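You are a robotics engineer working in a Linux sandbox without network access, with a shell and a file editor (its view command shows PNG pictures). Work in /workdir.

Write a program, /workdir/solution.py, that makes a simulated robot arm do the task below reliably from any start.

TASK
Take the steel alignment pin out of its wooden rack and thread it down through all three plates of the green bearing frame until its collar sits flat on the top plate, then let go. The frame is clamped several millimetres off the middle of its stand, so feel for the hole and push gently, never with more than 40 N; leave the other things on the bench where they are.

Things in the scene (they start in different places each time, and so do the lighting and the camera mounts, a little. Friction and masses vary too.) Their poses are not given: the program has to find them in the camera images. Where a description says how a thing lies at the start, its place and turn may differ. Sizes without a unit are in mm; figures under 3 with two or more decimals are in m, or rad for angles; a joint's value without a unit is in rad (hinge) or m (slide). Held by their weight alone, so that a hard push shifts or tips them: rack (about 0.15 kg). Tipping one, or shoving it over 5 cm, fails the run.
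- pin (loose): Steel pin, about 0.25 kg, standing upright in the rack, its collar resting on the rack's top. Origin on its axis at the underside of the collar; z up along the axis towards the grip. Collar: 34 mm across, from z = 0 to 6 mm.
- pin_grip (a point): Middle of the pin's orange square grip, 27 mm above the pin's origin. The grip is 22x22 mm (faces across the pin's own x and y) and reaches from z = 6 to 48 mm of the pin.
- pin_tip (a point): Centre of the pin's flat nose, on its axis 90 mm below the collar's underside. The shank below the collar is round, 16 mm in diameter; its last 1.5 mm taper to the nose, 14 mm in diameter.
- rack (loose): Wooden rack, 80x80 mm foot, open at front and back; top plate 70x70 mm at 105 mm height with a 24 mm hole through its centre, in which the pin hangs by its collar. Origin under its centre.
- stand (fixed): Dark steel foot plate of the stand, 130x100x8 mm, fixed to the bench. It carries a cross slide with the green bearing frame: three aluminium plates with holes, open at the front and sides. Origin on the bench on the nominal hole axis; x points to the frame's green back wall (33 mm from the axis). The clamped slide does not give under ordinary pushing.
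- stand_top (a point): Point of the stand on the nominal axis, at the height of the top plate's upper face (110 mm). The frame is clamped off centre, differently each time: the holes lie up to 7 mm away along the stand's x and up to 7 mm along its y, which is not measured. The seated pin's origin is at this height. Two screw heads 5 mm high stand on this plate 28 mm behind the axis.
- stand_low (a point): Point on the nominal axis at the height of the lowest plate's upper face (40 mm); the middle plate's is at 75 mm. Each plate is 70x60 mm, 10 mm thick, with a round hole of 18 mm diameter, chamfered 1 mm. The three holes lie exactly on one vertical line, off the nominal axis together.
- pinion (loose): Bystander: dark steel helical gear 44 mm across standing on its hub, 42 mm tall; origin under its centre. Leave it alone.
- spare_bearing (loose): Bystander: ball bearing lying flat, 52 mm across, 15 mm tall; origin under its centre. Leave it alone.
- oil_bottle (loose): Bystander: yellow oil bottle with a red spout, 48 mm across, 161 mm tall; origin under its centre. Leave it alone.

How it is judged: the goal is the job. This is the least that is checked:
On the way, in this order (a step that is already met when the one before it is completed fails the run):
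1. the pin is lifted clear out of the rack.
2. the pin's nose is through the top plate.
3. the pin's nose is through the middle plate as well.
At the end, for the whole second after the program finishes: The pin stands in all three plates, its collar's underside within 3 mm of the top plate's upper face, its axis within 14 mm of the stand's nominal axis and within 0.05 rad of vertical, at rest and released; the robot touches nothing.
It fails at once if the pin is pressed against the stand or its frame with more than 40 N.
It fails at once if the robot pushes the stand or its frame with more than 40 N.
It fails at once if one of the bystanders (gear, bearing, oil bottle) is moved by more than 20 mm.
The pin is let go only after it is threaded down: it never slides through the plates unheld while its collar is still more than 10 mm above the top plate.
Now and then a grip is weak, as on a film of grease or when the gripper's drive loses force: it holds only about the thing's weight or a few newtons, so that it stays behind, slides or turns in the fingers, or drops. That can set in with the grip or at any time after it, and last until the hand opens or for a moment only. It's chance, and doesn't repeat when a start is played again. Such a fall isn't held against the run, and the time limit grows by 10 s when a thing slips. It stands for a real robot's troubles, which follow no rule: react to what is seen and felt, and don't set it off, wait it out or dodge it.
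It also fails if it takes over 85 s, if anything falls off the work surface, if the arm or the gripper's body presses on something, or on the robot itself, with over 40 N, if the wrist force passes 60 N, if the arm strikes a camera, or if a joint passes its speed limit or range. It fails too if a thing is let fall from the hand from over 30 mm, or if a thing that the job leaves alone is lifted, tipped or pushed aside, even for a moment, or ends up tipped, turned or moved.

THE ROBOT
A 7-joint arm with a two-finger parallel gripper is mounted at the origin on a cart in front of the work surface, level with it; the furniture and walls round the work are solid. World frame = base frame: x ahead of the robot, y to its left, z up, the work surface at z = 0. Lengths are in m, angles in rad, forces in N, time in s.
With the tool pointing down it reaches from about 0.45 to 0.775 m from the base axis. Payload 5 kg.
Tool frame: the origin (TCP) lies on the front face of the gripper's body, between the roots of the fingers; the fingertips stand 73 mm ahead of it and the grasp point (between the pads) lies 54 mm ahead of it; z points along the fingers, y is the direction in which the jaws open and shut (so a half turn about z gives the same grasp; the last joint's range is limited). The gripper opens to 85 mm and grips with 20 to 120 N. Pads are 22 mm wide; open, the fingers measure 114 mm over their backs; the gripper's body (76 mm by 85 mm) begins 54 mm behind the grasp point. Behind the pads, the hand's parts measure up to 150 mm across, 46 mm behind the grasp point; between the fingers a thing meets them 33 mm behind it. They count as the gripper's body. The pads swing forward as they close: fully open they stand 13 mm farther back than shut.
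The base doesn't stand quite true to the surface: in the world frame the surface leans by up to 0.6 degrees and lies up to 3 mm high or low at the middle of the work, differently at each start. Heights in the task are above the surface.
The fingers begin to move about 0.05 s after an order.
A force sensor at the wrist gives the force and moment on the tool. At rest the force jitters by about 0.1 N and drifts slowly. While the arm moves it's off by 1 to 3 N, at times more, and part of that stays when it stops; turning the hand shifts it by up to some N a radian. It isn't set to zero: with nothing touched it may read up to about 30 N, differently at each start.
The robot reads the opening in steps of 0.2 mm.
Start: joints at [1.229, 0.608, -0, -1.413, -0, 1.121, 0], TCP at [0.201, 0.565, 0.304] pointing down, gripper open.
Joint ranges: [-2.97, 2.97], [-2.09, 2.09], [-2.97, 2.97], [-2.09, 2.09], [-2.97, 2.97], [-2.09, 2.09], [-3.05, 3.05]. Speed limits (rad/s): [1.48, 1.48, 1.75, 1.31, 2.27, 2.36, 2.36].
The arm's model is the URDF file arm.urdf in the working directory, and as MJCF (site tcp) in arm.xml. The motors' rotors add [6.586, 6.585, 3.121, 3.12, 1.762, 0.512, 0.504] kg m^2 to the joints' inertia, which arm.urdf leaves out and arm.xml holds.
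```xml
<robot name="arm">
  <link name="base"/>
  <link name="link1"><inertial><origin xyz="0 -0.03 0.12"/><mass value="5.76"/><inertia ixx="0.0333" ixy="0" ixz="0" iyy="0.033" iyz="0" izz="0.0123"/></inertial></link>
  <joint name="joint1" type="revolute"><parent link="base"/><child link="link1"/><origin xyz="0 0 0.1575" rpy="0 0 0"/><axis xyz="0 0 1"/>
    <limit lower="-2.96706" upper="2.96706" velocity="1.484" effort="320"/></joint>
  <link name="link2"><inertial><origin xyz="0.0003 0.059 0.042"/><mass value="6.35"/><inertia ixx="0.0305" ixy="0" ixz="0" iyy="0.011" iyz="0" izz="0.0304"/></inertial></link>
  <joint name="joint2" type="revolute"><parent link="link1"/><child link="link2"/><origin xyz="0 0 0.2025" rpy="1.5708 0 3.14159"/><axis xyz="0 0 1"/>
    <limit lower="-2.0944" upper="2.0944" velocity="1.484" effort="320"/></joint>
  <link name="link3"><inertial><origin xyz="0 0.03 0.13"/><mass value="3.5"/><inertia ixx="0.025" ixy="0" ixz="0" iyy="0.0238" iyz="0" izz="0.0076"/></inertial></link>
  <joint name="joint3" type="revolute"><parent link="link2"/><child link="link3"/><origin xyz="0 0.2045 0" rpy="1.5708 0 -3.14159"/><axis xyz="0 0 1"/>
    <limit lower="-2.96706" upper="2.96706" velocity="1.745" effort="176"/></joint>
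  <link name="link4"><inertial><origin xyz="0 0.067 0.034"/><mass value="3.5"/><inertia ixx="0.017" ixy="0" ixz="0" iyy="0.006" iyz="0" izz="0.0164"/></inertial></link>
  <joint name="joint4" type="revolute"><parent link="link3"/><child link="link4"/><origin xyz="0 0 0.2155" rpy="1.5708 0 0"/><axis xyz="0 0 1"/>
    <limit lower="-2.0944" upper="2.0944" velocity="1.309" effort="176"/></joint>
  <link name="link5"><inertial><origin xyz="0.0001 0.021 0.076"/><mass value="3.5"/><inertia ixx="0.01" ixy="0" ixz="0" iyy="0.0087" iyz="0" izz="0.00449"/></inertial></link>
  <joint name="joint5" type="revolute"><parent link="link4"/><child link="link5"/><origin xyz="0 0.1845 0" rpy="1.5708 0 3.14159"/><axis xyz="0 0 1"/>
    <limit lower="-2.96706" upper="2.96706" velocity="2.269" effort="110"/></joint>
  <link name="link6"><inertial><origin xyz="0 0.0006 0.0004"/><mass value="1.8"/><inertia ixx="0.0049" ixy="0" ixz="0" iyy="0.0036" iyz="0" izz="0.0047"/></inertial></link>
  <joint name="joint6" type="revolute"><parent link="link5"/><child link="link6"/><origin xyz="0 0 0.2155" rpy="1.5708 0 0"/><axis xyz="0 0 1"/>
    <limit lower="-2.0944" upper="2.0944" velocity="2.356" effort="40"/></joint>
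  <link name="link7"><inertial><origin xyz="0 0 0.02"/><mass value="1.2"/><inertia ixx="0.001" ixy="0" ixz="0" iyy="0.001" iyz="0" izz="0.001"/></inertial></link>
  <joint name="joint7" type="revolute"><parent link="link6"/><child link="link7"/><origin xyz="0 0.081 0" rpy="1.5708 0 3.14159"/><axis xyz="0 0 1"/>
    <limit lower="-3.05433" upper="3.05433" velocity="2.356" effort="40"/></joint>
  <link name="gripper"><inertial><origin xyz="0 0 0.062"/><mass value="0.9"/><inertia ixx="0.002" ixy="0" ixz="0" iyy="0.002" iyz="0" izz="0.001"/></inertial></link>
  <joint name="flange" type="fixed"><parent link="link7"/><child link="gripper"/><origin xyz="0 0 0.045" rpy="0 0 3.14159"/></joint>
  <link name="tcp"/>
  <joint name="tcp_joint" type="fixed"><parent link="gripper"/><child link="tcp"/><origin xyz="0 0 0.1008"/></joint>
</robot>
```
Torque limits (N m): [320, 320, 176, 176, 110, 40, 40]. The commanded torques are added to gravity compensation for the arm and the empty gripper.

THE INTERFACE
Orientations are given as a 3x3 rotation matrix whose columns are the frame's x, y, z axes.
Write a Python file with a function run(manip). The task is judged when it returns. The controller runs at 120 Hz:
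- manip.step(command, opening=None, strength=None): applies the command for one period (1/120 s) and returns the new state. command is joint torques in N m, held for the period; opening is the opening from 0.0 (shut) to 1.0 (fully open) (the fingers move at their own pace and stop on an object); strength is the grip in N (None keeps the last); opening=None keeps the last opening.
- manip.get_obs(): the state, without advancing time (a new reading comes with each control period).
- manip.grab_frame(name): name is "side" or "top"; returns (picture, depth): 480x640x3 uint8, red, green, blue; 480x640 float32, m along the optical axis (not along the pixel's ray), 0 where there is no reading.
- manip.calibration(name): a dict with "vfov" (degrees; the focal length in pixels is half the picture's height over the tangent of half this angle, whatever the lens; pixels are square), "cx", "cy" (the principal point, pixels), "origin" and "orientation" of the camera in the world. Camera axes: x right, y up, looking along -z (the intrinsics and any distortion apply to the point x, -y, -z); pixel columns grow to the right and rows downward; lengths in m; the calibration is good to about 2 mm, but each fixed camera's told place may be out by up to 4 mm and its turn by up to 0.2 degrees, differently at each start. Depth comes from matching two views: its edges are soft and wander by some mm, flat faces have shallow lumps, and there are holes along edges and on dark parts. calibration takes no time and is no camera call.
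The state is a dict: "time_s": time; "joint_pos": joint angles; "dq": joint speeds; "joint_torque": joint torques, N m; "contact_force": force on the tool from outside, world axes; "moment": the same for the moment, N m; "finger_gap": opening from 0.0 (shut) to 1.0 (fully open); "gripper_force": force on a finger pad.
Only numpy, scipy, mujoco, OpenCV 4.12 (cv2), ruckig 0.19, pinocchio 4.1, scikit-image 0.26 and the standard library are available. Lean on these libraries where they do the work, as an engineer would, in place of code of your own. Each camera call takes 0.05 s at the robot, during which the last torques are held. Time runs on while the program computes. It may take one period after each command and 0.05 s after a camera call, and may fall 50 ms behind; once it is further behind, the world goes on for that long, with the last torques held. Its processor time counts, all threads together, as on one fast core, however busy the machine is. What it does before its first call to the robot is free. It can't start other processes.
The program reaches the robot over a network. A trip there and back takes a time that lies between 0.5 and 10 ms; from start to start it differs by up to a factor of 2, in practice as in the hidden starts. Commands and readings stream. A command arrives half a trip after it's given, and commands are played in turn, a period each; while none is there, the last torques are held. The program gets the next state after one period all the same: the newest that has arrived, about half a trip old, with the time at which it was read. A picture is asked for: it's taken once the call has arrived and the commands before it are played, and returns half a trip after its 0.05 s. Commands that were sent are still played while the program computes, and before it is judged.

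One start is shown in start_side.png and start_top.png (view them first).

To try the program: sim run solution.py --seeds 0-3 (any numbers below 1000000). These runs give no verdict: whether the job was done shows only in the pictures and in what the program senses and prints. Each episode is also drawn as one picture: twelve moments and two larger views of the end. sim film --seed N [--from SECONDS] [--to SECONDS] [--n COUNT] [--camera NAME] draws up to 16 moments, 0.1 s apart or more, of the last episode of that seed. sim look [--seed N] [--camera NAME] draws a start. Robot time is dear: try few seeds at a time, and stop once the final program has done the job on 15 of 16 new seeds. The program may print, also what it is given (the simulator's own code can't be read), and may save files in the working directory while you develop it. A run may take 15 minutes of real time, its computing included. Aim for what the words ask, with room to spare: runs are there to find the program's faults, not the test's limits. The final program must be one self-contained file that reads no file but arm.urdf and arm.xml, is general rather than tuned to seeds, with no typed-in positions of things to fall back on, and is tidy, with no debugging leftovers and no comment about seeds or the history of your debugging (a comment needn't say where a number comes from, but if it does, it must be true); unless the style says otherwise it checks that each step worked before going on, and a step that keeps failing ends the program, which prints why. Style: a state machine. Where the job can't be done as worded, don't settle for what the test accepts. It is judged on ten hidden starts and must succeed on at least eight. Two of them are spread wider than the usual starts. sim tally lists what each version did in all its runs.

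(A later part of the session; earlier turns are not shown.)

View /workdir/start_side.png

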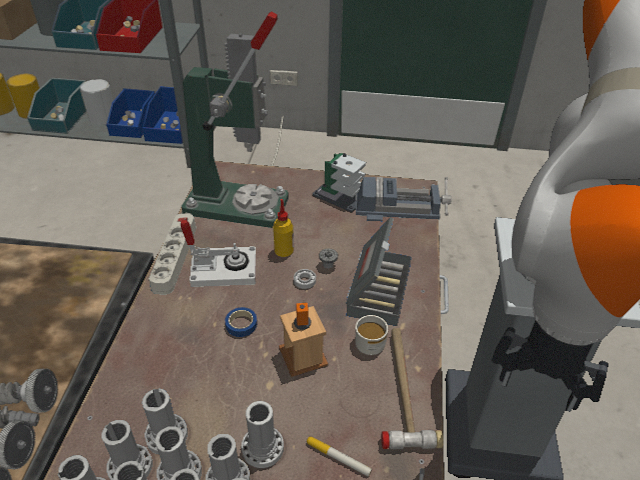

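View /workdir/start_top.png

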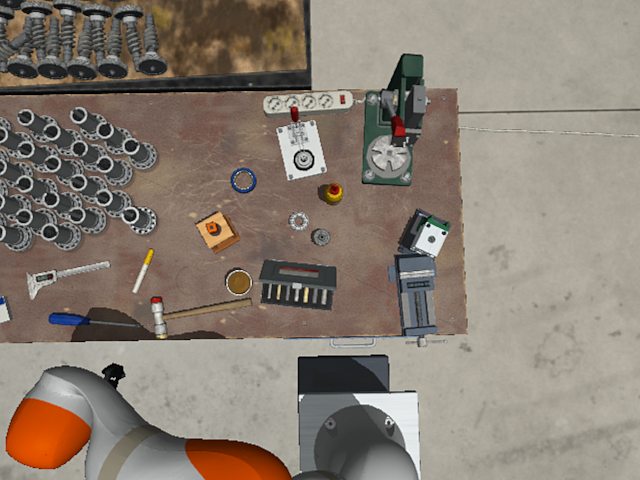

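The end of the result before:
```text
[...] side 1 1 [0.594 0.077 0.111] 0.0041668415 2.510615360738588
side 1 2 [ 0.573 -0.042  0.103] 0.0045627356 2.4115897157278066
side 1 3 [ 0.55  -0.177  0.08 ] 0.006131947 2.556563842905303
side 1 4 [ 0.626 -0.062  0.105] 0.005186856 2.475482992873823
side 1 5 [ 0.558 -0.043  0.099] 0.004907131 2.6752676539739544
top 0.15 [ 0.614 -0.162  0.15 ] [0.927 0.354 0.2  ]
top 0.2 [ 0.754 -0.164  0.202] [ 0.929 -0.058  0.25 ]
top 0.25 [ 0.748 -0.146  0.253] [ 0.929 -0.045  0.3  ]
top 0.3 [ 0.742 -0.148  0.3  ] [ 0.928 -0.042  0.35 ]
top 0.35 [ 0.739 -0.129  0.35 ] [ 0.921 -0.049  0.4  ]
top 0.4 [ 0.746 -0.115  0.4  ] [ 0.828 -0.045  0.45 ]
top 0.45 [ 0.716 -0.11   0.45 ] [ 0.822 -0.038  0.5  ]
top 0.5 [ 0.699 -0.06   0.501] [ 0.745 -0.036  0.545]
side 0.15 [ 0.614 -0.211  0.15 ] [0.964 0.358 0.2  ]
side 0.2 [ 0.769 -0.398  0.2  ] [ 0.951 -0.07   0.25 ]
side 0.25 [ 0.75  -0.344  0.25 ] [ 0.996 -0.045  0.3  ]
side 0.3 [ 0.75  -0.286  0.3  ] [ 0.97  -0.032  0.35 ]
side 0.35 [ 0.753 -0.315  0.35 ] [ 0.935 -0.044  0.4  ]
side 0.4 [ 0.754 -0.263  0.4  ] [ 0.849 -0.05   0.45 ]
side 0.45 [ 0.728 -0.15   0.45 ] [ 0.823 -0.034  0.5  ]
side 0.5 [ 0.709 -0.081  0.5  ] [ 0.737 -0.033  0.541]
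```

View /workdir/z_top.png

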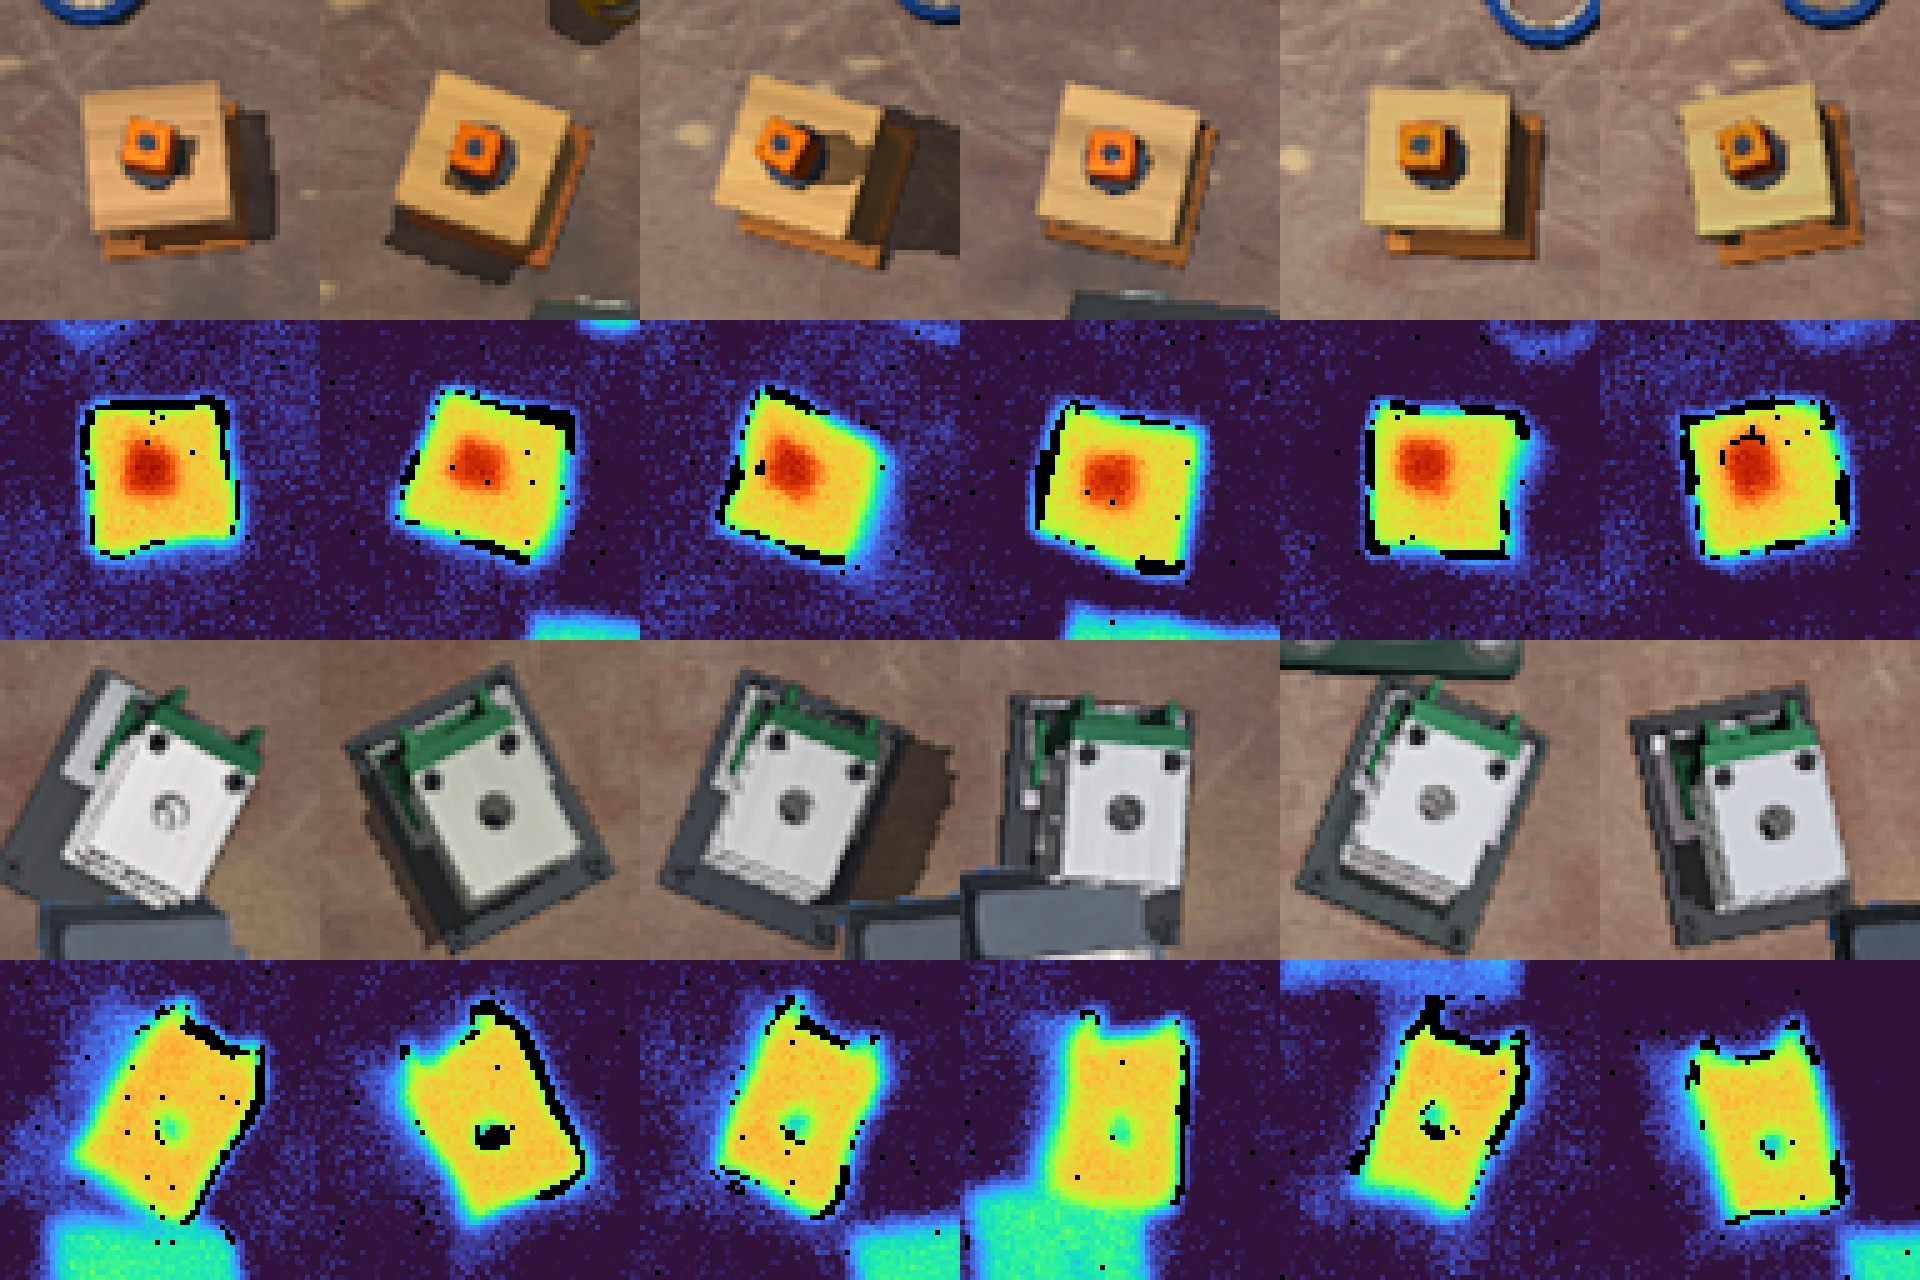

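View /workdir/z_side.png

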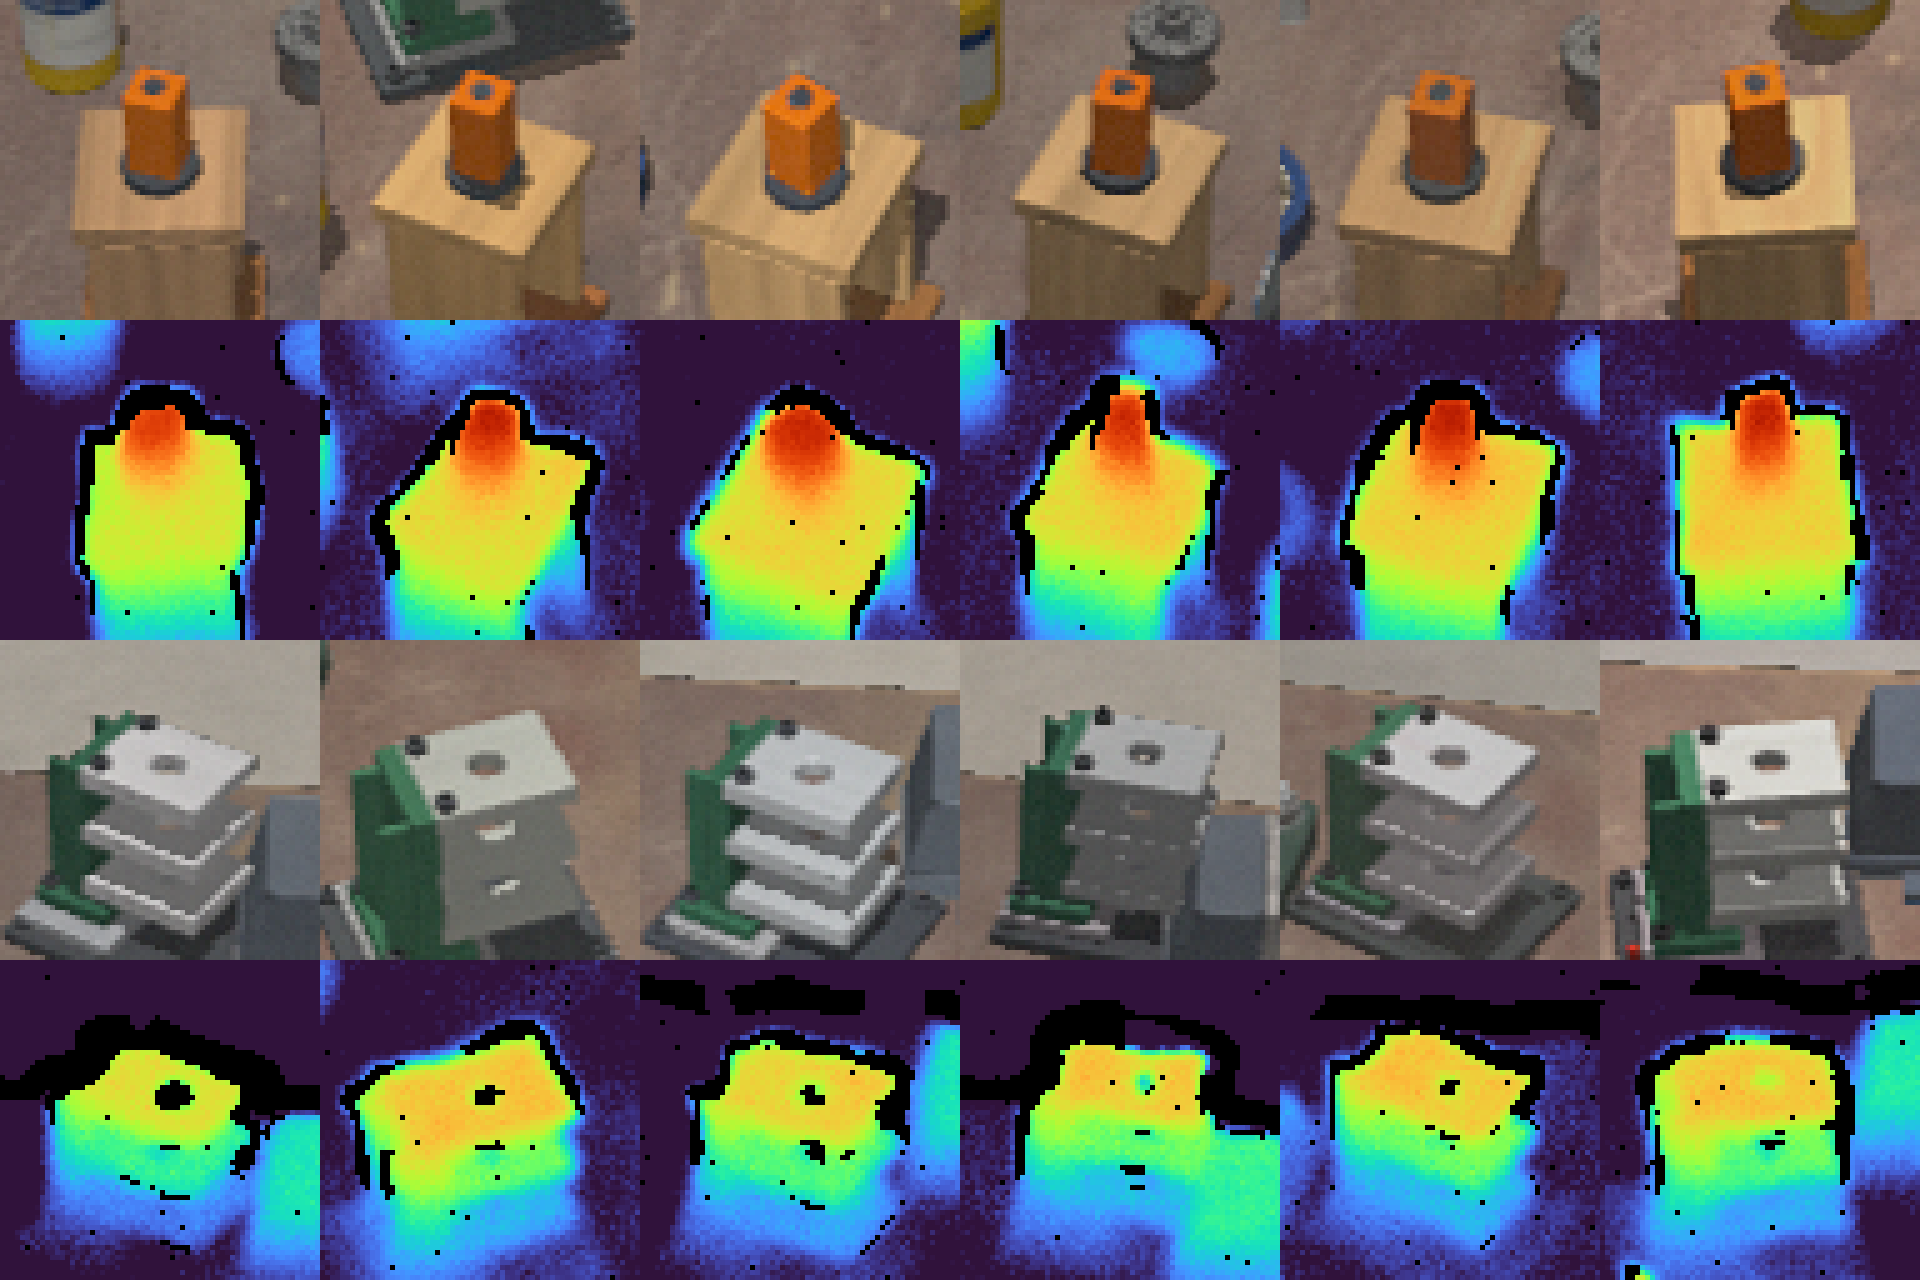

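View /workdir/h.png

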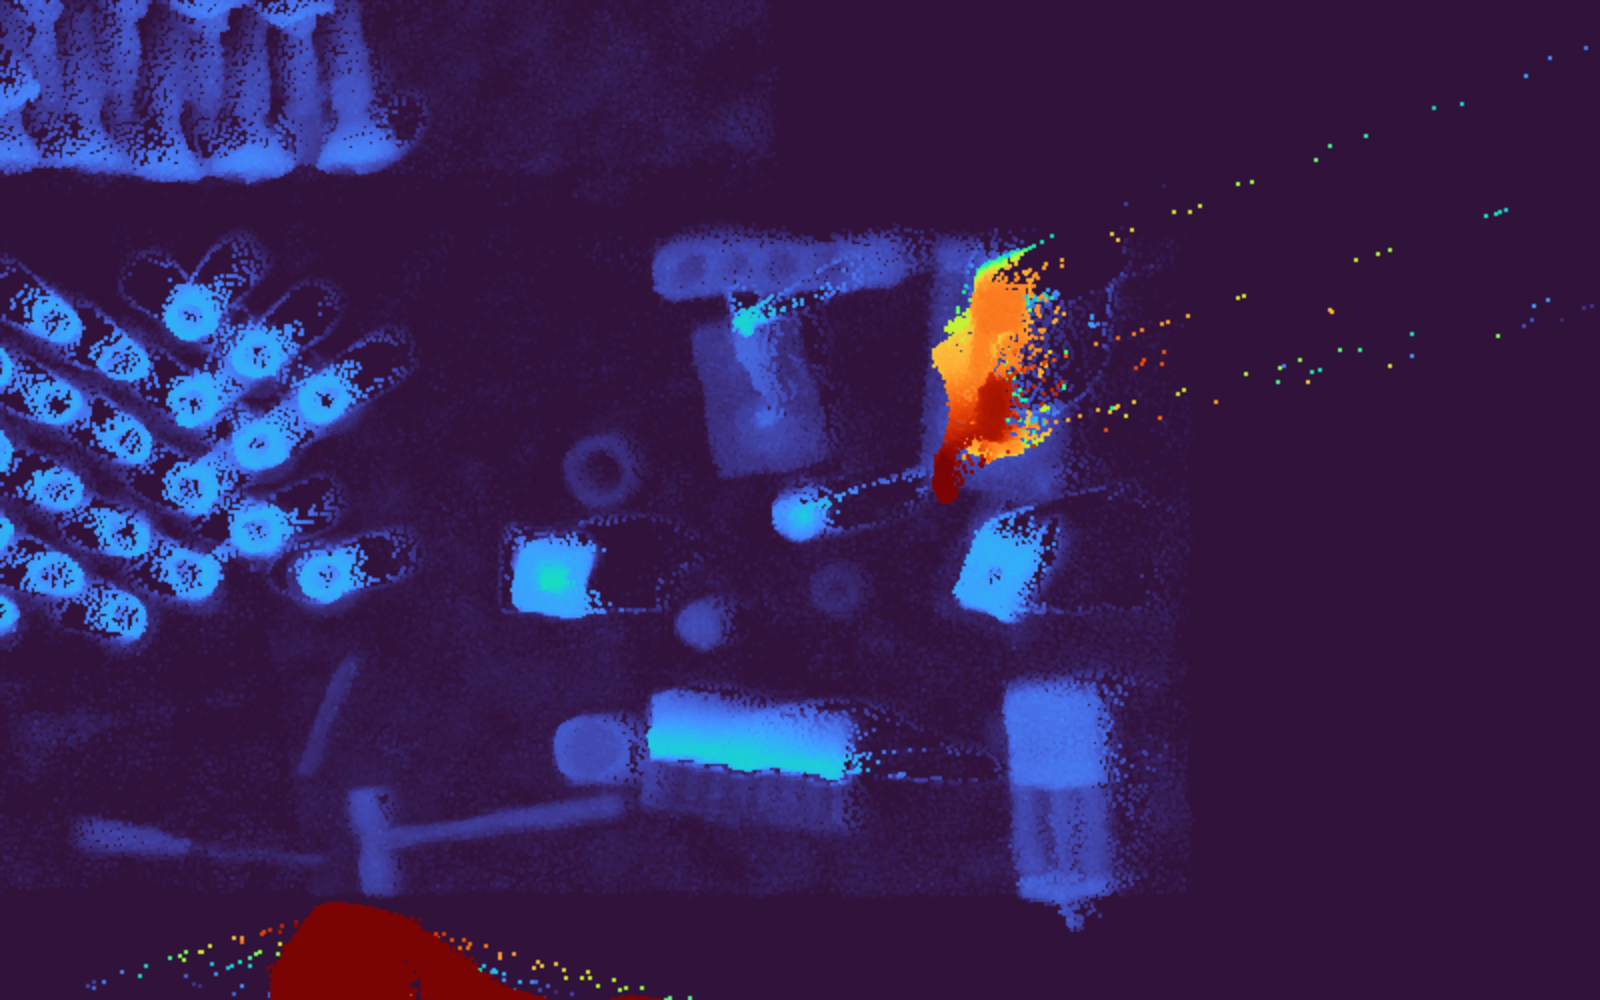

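```bash
cd /workdir; cat > v2.py <<'E'
import pickle,numpy as np,cv2
from scipy import ndimage as ni
np.set_printoptions(precision=4,suppress=True,linewidth=150)
D=[pickle.load(open(f'data/s{i}.pkl','rb')) for i in range(6)]
class V:
    def __init__(s,fr,c):
        s.rgb=np.mean([f[0] for f in fr],0).astype('f4'); d=np.array([f[1] for f in fr]); n=(d>0).sum(0); s.d=d.sum(0)/np.maximum(n,1)
        s.f=240/np.tan(np.radians(c['vfov'])/2); s.c=c
        v,u=np.mgrid[:480,:640];dep=s.d
        s.P=np.stack([(u-c['cx'])/s.f*dep,-(v-c['cy'])/s.f*dep,-dep],-1)@c['orientation'].T+c['origin']
        P=s.P.reshape(-1,3); P=P[(abs(P[:,2])<.025)&(P[:,0]>.35)&(P[:,0]<.9)&(abs(P[:,1]-.1)<.5)]
        k=np.ones(len(P),bool);A=np.c_[P[:,:2]-[.6,.1],np.ones(len(P))]
        for t in(.012,.008,.005,.005,.005):
            s.pl=np.linalg.lstsq(A[k],P[k,2],rcond=None)[0];r=P[:,2]-A@s.pl;k=abs(r)<t
        s.h=s.P[...,2]-(s.P[...,:2]-[.6,.1])@s.pl[:2]-s.pl[2]
    def proj(s,P):
        q=(P-s.c['origin'])@s.c['orientation'];return np.stack([s.c['cx']-s.f*q[...,0]/q[...,2],s.c['cy']+s.f*q[...,1]/q[...,2]],-1)
G=[(.566,-.152),(.597,.061),(.573,-.075),(.549,-.18),(.622,-.093),(.556,-.066)]
R=[];Hs=[]
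for n in('top','side'):
  a=[];hs=[]
  for d,g in zip(D,G):
    v=V(d[n],d[n+'_cal']);k=(np.linalg.norm(v.P[...,:2]-g,axis=-1)<.025)&(v.h>.1);print(n,v.pl,np.median(v.h[k]))
    i,j=np.mgrid[:300,:300];xy=np.stack([g[0]-(i-150)*.0004,g[1]-(j-150)*.0004],-1)
    uv=v.proj(np.dstack([xy,(xy-[.6,.1])@v.pl[:2]+v.pl[2]+.11])).astype('f4')
    a.append(cv2.remap(v.rgb,uv,None,cv2.INTER_CUBIC)[...,::-1])
    hs.append(cv2.resize(cv2.applyColorMap(np.clip(128+cv2.blur(v.h,(3,3))/.008*128,0,255).astype('u1'),cv2.COLORMAP_TURBO)[60:480,60:480],(300,300)))
  R+=[np.hstack(a),np.hstack(hs)]
cv2.imwrite('r.png',np.vstack(R))
E
python3 v2.py
```

View /workdir/r.png

```text
top [0.     0.0058 0.0016] 0.109371161394978
top [-0.0104  0.0009 -0.001 ] 0.10835861080398754
top [0.0022 0.0077 0.0006] 0.10753782492299155
top [ 0.0091  0.0002 -0.0017] 0.1092161957710926
top [-0.0086 -0.0015 -0.0013] 0.1091134130480716
top [-0.0041  0.0091 -0.0027] 0.10906380568353256
side [-0.0029  0.0059 -0.008 ] 0.11079935434760022
side [-0.0098 -0.0013  0.0009] 0.10979325489888173
side [ 0.0039  0.0088 -0.0027] 0.10946979990200671
side [ 0.0103 -0.0017  0.0005] 0.10735143932044341
side [-0.008  -0.0007  0.0008] 0.1065420433926537
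side [-0.0004  0.0093 -0.0007] 0.11069198773826433
[ WARN:0@0.788] global loadsave.cpp:1063 imwrite_ Unsupported depth image for selected encoder is fallbacked to CV_8U.
```

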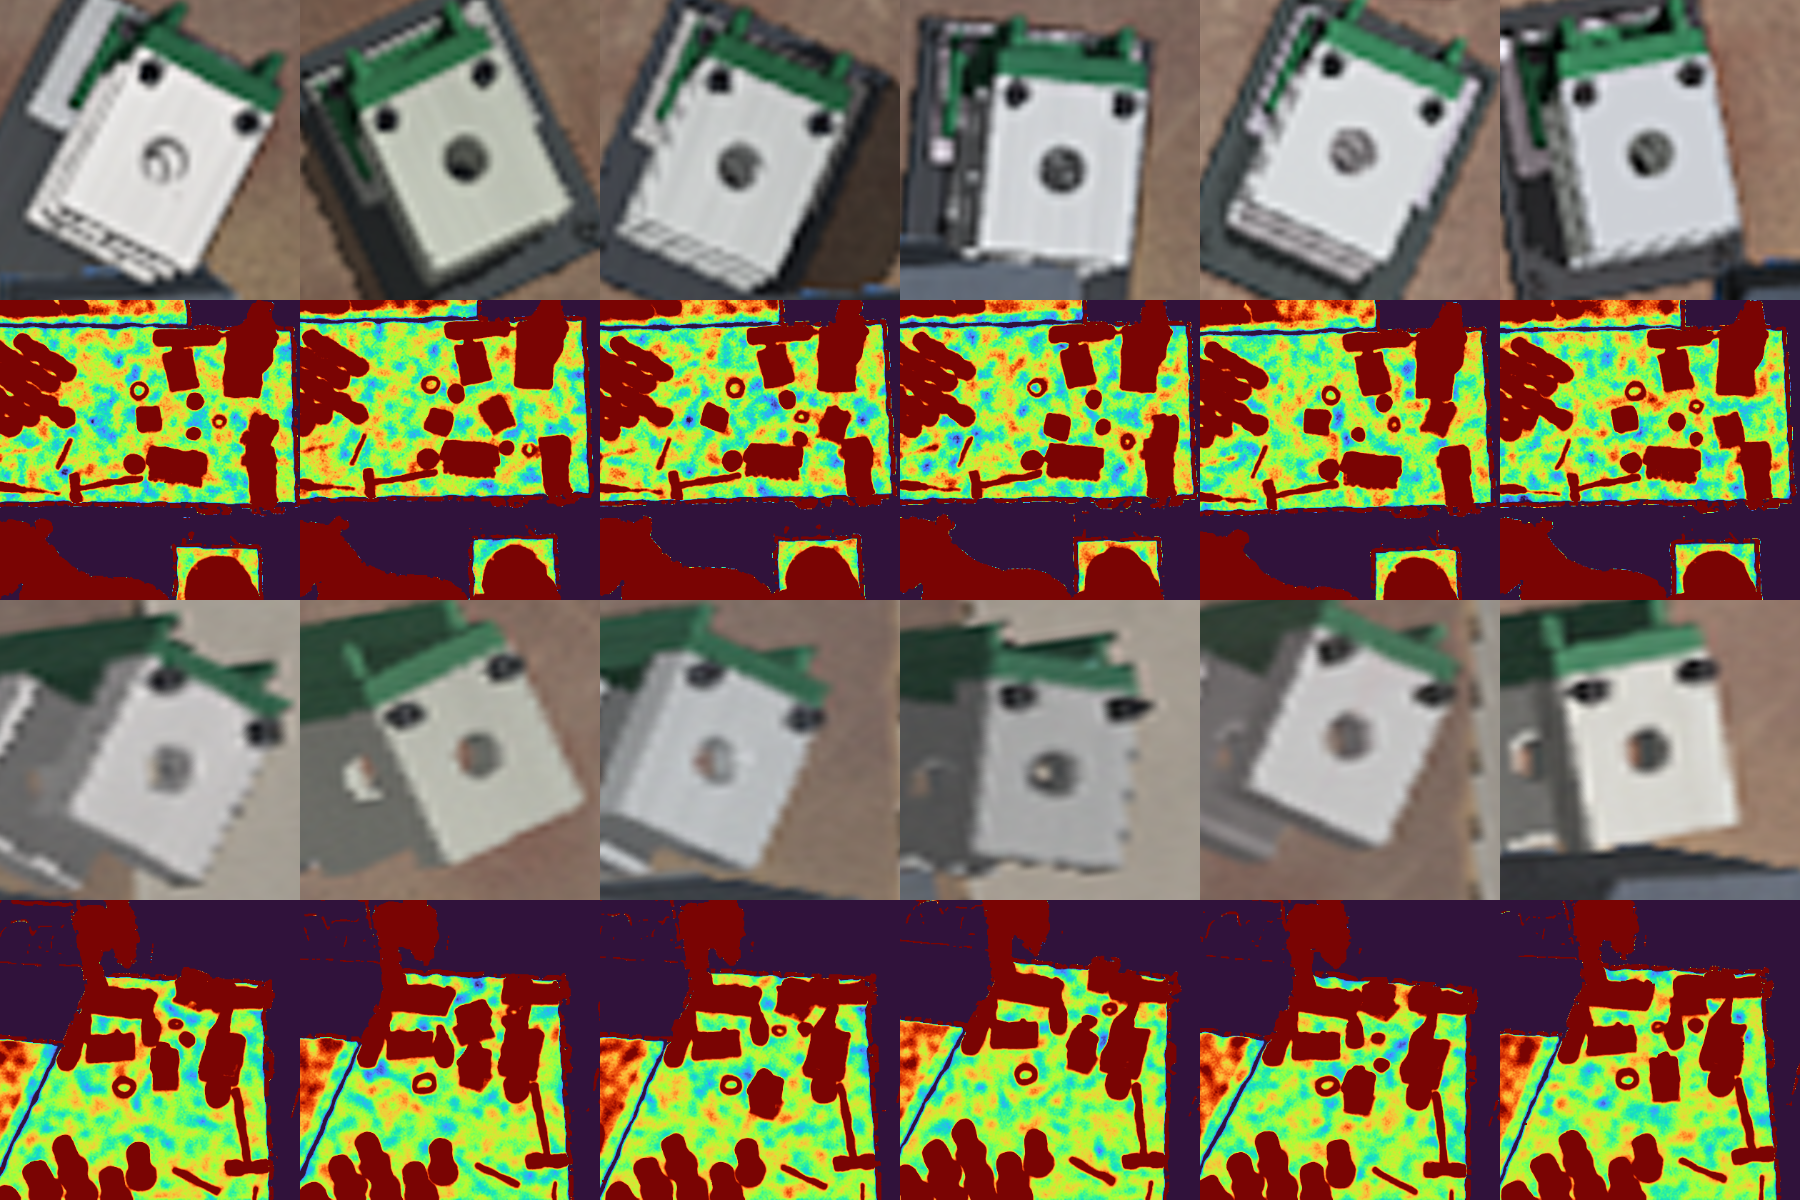

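```bash
cd /workdir; cat > p_head.py <<'E'
"""Take the alignment pin out of its rack and thread it through the bearing frame.

Poses are 4x4 matrices in the bench frame: the world frame, levelled so that the
measured work surface is z = 0. Lengths are in m, angles in rad, forces in N.
"""
import itertools

import cv2
import mujoco
import numpy as np
from scipy import ndimage, optimize
from scipy.spatial import cKDTree
from scipy.spatial.transform import Rotation

DT = 1 / 120
EX, EY, EZ = np.eye(3)

# The parts.
PIN_WEIGHT = 0.25 * 9.81
SHANK_LENGTH, SHANK_RADIUS = 0.090, 0.008
COLLAR_TOP, COLLAR_RADIUS = 0.006, 0.017
GRIP_TOP, GRIP_MIDDLE, GRIP_HALF = 0.048, 0.027, 0.011
RACK_TOP, PLATE_TOP = 0.105, 0.110
SCREW_BACK, SCREW_SIDE, SCREW_HEIGHT = 0.028, 0.022, 0.005

E
cat > p_vis.py <<'E'

# ---------------------------------------------------------------- geometry

def pose(position=(0, 0, 0), rotvec=(0, 0, 0)):
    T = np.eye(4)
    T[:3, :3] = Rotation.from_rotvec(rotvec).as_matrix()
    T[:3, 3] = position
    return T


def apply(T, points):
    return np.asarray(points) @ T[:3, :3].T + T[:3, 3]


def shifted(T, offset):
    T = T.copy()
    T[:3, 3] += offset
    return T


def turned(T, rotvec):
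    """T turned about its own origin; rotvec is in bench axes."""
    T = T.copy()
    T[:3, :3] = Rotation.from_rotvec(rotvec).as_matrix() @ T[:3, :3]
    return T


def difference(A, B):
    """The shift and the turn that take pose A to pose B."""
    return B[:3, 3] - A[:3, 3], Rotation.from_matrix(B[:3, :3] @ A[:3, :3].T).as_rotvec()


def ramp(distance, width):
    """A soft edge: 0 well outside (distance < 0), 1 well inside."""
    return 0.5 + 0.5 * np.tanh(2 * distance / width)


# ------------------------------------------------------------------ vision

class View:
    """Averaged colour and depth of one camera, with the camera's geometry."""

    def __init__(self, frames, calibration, levelling):
        self.rgb = sum(rgb.astype(np.float32) for rgb, _ in frames) / len(frames)
        readings = sum((depth > 0).astype(np.float32) for _, depth in frames)
        self.depth = sum(depth for _, depth in frames) / np.maximum(readings, 1)
        self.focal = self.depth.shape[0] / 2 / np.tan(np.radians(calibration["vfov"]) / 2)
        self.centre = np.array([calibration["cx"], calibration["cy"]])
        self.origin = apply(levelling, calibration["origin"])
        self.axes = levelling[:3, :3] @ calibration["orientation"] @ np.diag([1, -1, -1])

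    def project(self, points):
        local = (points - self.origin) @ self.axes
        return self.centre + self.focal * local[..., :2] / local[..., 2:]

    def rays(self, u, v):
        x, y = (u - self.centre[0]) / self.focal, (v - self.centre[1]) / self.focal
        return np.stack([x, y, np.ones_like(x)], -1) @ self.axes.T

    def cloud(self):
        """A point for each pixel; NaN where there is no reading."""
        v, u = np.indices(self.depth.shape)
        depth = np.where(self.depth > 0, self.depth, np.nan)
        return self.origin + self.rays(u, v) * depth[..., None]

    def window(self, points, margin):
        """Columns and rows of the pixels in a box round some points."""
        uv = self.project(points)
        size = self.depth.shape[::-1]
        low = np.clip(uv.min(0) - margin, 0, size).astype(int)
        high = np.clip(uv.max(0) + margin + 1, 0, size).astype(int)
        v, u = np.mgrid[low[1]:high[1], low[0]:high[0]]
        return u.ravel(), v.ravel()


def orangeness(rgb):
    """Positive on the pin's grip; zero on wood, bench, metal, red and yellow."""
    r, g, b = np.moveaxis(rgb, -1, 0)
    return np.maximum(np.minimum(r - 0.9 * g - 0.7 * b, 3 * np.minimum(r - 1.3 * g, g - b)), 0)


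def fit_surface(view):
    """Slopes along x and y of the work surface, and its height at WORK_MIDDLE."""
    points = view.cloud()[::2, ::2].reshape(-1, 3) - WORK_MIDDLE
    points = points[np.all(np.abs(points) < (0.27, 0.55, 0.025), axis=1)]
    basis = np.c_[points[:, :2], np.ones(len(points))]
    inliers = np.ones(len(points), bool)
    for tolerance in (0.012, 0.008, 0.005, 0.004, 0.004, 0.004):
        plane = np.linalg.lstsq(basis[inliers], points[inliers, 2], rcond=None)[0]
        inliers = np.abs(points[:, 2] - basis @ plane) < tolerance
    return plane


def levelling_of(plane):
    """The transform that takes a fitted surface to z = 0."""
    return pose(WORK_MIDDLE, (-plane[1], plane[0], 0)) @ pose(-WORK_MIDDLE - plane[2] * EZ)


def in_reach(points):
    radius = np.hypot(points[..., 0], points[..., 1])
    return (radius > 0.35) & (radius < 0.95) & (points[..., 0] > 0.28)


def spot_plate(view):
    """Rough (x, y, yaw) of the top plate: a grey face at its height, with green beside it."""
    points = view.cloud()
    r, g, b = np.moveaxis(view.rgb, -1, 0)
    off_level = np.where(in_reach(points), np.abs(points[..., 2] - PLATE_TOP), 1)
    grey = (off_level < 0.010) & (np.abs(r - b) < 0.25 * g) & (g < 1.2 * r) & (g > 70)
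    green = (off_level < 0.020) & (g > 1.3 * r) & (g > 1.1 * b) & (g > 35)
    size = int(0.06 * view.focal / (view.origin[2] - PLATE_TOP))
    score = cv2.blur(np.float32(grey), (size, size))
    score *= np.minimum(cv2.blur(np.float32(green), (2 * size, 2 * size)) / 0.012, 1)
    if score.max() < 0.35:
        return None
    v, u = np.unravel_index(score.argmax(), score.shape)
    near = np.s_[max(v - size, 0):v + size, max(u - size, 0):u + size]
    middle = points[near][grey[near]].mean(0)
    back = points[near][green[near]].mean(0) - middle
    return np.array([middle[0], middle[1], np.arctan2(back[1], back[0])])


def fit_plate(view, guess, reach, turn):
    """Match the pattern of hole, screw heads and back wall: (x, y, yaw), correlation."""
    x, y = np.mgrid[-0.024:0.0401:0.0016, -0.0272:0.0273:0.0016].reshape(2, -1)
    sight = (np.r_[guess[:2], PLATE_TOP] - view.origin) @ pose(rotvec=guess[2] * EZ)[:3, :3]
    dx, dy = -sight[:2] / sight[2] * SCREW_HEIGHT / 2
    screws = ramp(0.0048 - np.hypot(x - dx - SCREW_BACK, np.abs(y - dy) - SCREW_SIDE), 0.003)
    hole = ramp(0.0093 - np.hypot(x, y), 0.003)
    pattern = -np.maximum(0.85 * screws, 0.7 * ramp(x - 0.035, 0.003)) - 0.45 * hole
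    pattern = (pattern - pattern.mean()) / pattern.std()

    def mismatch(p):
        c, s = np.cos(p[2]), np.sin(p[2])
        points = np.c_[p[0] + c * x - s * y, p[1] + s * x + c * y, np.full(len(x), PLATE_TOP)]
        red = ndimage.map_coordinates(view.rgb[..., 0], view.project(points).T[::-1], order=1)
        return -np.mean(red * pattern) / (red.std() + 1)

    steps = np.arange(-reach, reach + 1e-6, 0.003)
    grid = itertools.product(steps, steps, np.arange(-turn, turn + 1e-6, 0.12))
    start = min((guess + step for step in grid), key=mismatch)
    simplex = start + np.vstack([np.zeros(3), np.diag([0.001, 0.001, 0.04])])
    best = optimize.minimize(mismatch, start, method="Nelder-Mead",
                             options={"initial_simplex": simplex, "xatol": 2e-4})
    return best.x, -best.fun


def grip_faces(view, rays, pin):
    """How much of each pixel each visible face of the grip covers, a column per face."""
    eye = (view.origin - apply(pin, GRIP_MIDDLE * EZ)) @ pin[:3, :3]
    rays = rays @ pin[:3, :3]
    half = np.array([GRIP_HALF, GRIP_HALF, GRIP_TOP - GRIP_MIDDLE])
    sight = eye / np.linalg.norm(eye)
    blur = 1.3 * np.linalg.norm(eye) / view.focal
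    faces = []
    for i, j, k in ((0, 1, 2), (1, 2, 0), (2, 0, 1)):
        hit = eye + rays * ((np.sign(eye[i]) * half[i] - eye[i]) / (rays[:, i] + 1e-9))[:, None]
        cover = 1
        for across in (j, k):
            width = blur * np.hypot(sight[i], sight[across]) / (abs(sight[i]) + 1e-6)
            cover = cover * (ramp(hit[:, across] + half[across], width)
                             - ramp(hit[:, across] - half[across], width))
        if i == 2:  # The end face has a steel core; the other end lies against the collar.
            cover = cover * ramp(np.hypot(hit[:, 0], hit[:, 1]) - 0.0055, blur) * (eye[2] > 0)
        faces.append(cover)
    return np.stack(faces, 1)


def fit_grip(view, guess, motions):
    """Fit the orange grip by the given motions (rows of shift and turn about its middle).

    Returns the pin's pose and the share of the orange that is left unexplained.
    """
    middle = guess @ pose(GRIP_MIDDLE * EZ)
    u, v = view.window(apply(guess, [COLLAR_TOP * EZ, GRIP_TOP * EZ]), 13)
    rays, orange = view.rays(u, v), orangeness(view.rgb[v, u])
    if np.sum(orange > 20) < 10:
        return guess, 1.0
    shade = np.median(orange[orange > 20])

    def moved(amounts):
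        twist = amounts @ motions
        return shifted(turned(middle, twist[3:]), twist[:3]) @ pose(-GRIP_MIDDLE * EZ)

    def residual(amounts):
        faces = grip_faces(view, rays, moved(amounts))
        return faces @ np.linalg.solve(faces.T @ faces + np.eye(3), faces.T @ orange + shade) - orange

    best = optimize.least_squares(residual, np.zeros(len(motions)), ftol=1e-4, max_nfev=25)
    return moved(best.x), 2 * best.cost / np.sum(orange ** 2)

E
cat > t.py <<'E'
exec(open('p_head.py').read()); WORK_MIDDLE=np.array([.6,.1,0]); exec(open('p_vis.py').read())
import pickle,time
np.set_printoptions(precision=4,suppress=True,linewidth=150)
M=np.diag([.002,.002,.002,.1,.1,.1])[[0,1,5]]
out=[]
for i in range(6):
    d=pickle.load(open(f'data/s{i}.pkl','rb'));t=time.process_time()
    V={n:View(d[n],d[n+'_cal'],levelling_of(fit_surface(View(d[n],d[n+'_cal'],np.eye(4))))) for n in('top','side')}
    g=spot_plate(V['top']);a,sa=fit_plate(V['top'],g,.009,.36);b,sb=fit_plate(V['side'],a,.015,0)
    print(i,'hole',g,a,round(sa,2),b-a,round(sb,2))
    P=V['top'].cloud();k=(orangeness(V['top'].rgb)>40)&in_reach(P)&(abs(P[...,2]-.14)<.02);p=np.median(P[k],0);p[2]=.105
    col=[];r=[]
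    for n in V:
        fs=[fit_grip(V[n],pose(p,y*EZ),M) for y in(0,.52,1.05)]
        T,e=min(fs,key=lambda f:f[1]);r.append(T[:3,3])
        print('   ',n,T[:3,3],np.array([[np.degrees(np.arctan2(T[1,0],T[0,0]))%90,e] for T,e in fs]).ravel().round(2))
        u,v=V[n].window(apply(T,[.006*EZ,.048*EZ]),13);sh=(np.ptp(v)+1,-1)
        col+=[cv2.resize(x.reshape(sh),(200,240),interpolation=0) for x in(orangeness(V[n].rgb[v,u])*2,grip_faces(V[n],V[n].rays(u,v),T)@[100,140,240])]
    out.append(np.vstack(col));print('    d',r[1]-r[0],time.process_time()-t)
cv2.imwrite('r.png',np.clip(np.hstack(out),0,255).astype('u1'))
E
OMP_NUM_THREADS=1 python3 t.py
```

View /workdir/r.png

```text
0 hole [ 0.5638 -0.1558 -0.4779] [ 0.5627 -0.1572 -0.4915] 0.94 [-0.0041 -0.0029  0.0099] 0.93
    top [0.6145 0.2559 0.105 ] [78.76  0.04 78.77  0.04 78.75  0.04]
    side [0.6098 0.2538 0.105 ] [85.15  0.07 16.44  0.14 85.05  0.07]
    d [-0.0047 -0.0021  0.    ] 0.22065247499999996
1 hole [0.5946 0.0544 0.3979] [0.5923 0.0553 0.449 ] 0.95 [ 0.0017 -0.0053  0.0164] 0.92
    top [0.5748 0.2679 0.105 ] [70.65  0.04 70.64  0.04 70.65  0.04]
    side [0.5772 0.2625 0.105 ] [78.04  0.07 20.45  0.15 77.99  0.07]
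    d [ 0.0024 -0.0054  0.    ] 0.195891264
2 hole [ 0.5679 -0.0699 -0.352 ] [ 0.5669 -0.0701 -0.4172] 0.96 [0.0023 0.0092 0.0054] 0.91
    top [0.6136 0.3687 0.105 ] [60.12  0.04 60.14  0.04 60.16  0.04]
    side [0.6144 0.3751 0.105 ] [65.08  0.09 64.58  0.09 65.07  0.09]
    d [0.0008 0.0065 0.    ] 0.22929170099999996
3 hole [ 0.543  -0.1828 -0.1856] [ 0.5424 -0.1848 -0.0984] 0.96 [-0.0011  0.0031  0.0056] 0.91
    top [0.5708 0.2117 0.105 ] [85.76  0.06 85.78  0.06 85.76  0.06]
    side [0.5707 0.2144 0.105 ] [89.96  0.07 89.98  0.07 89.92  0.07]
    d [-0.0001  0.0027  0.    ] 0.18124013100000003
4 hole [ 0.6204 -0.0953 -0.543 ] [ 0.6204 -0.0941 -0.4248] 0.97 [0.0059 0.0014 0.0299] 0.92
    top [0.6193 0.347  0.105 ] [89.53  0.05 89.56  0.05 89.54  0.05]
    side [0.623  0.3476 0.105 ] [87.8   0.09 87.78  0.09 87.68  0.09]
    d [0.0037 0.0005 0.    ] 0.19000967800000002
5 hole [ 0.5559 -0.063   0.162 ] [ 0.5544 -0.0647  0.1807] 0.96 [0.0018 0.0008 0.0211] 0.91
    top [0.6076 0.328  0.105 ] [18.89  0.08 18.88  0.08 18.87  0.08]
    side [0.6091 0.33   0.105 ] [15.49  0.07 15.48  0.07 15.52  0.07]
    d [0.0015 0.002  0.    ] 0.1929134349999999
```

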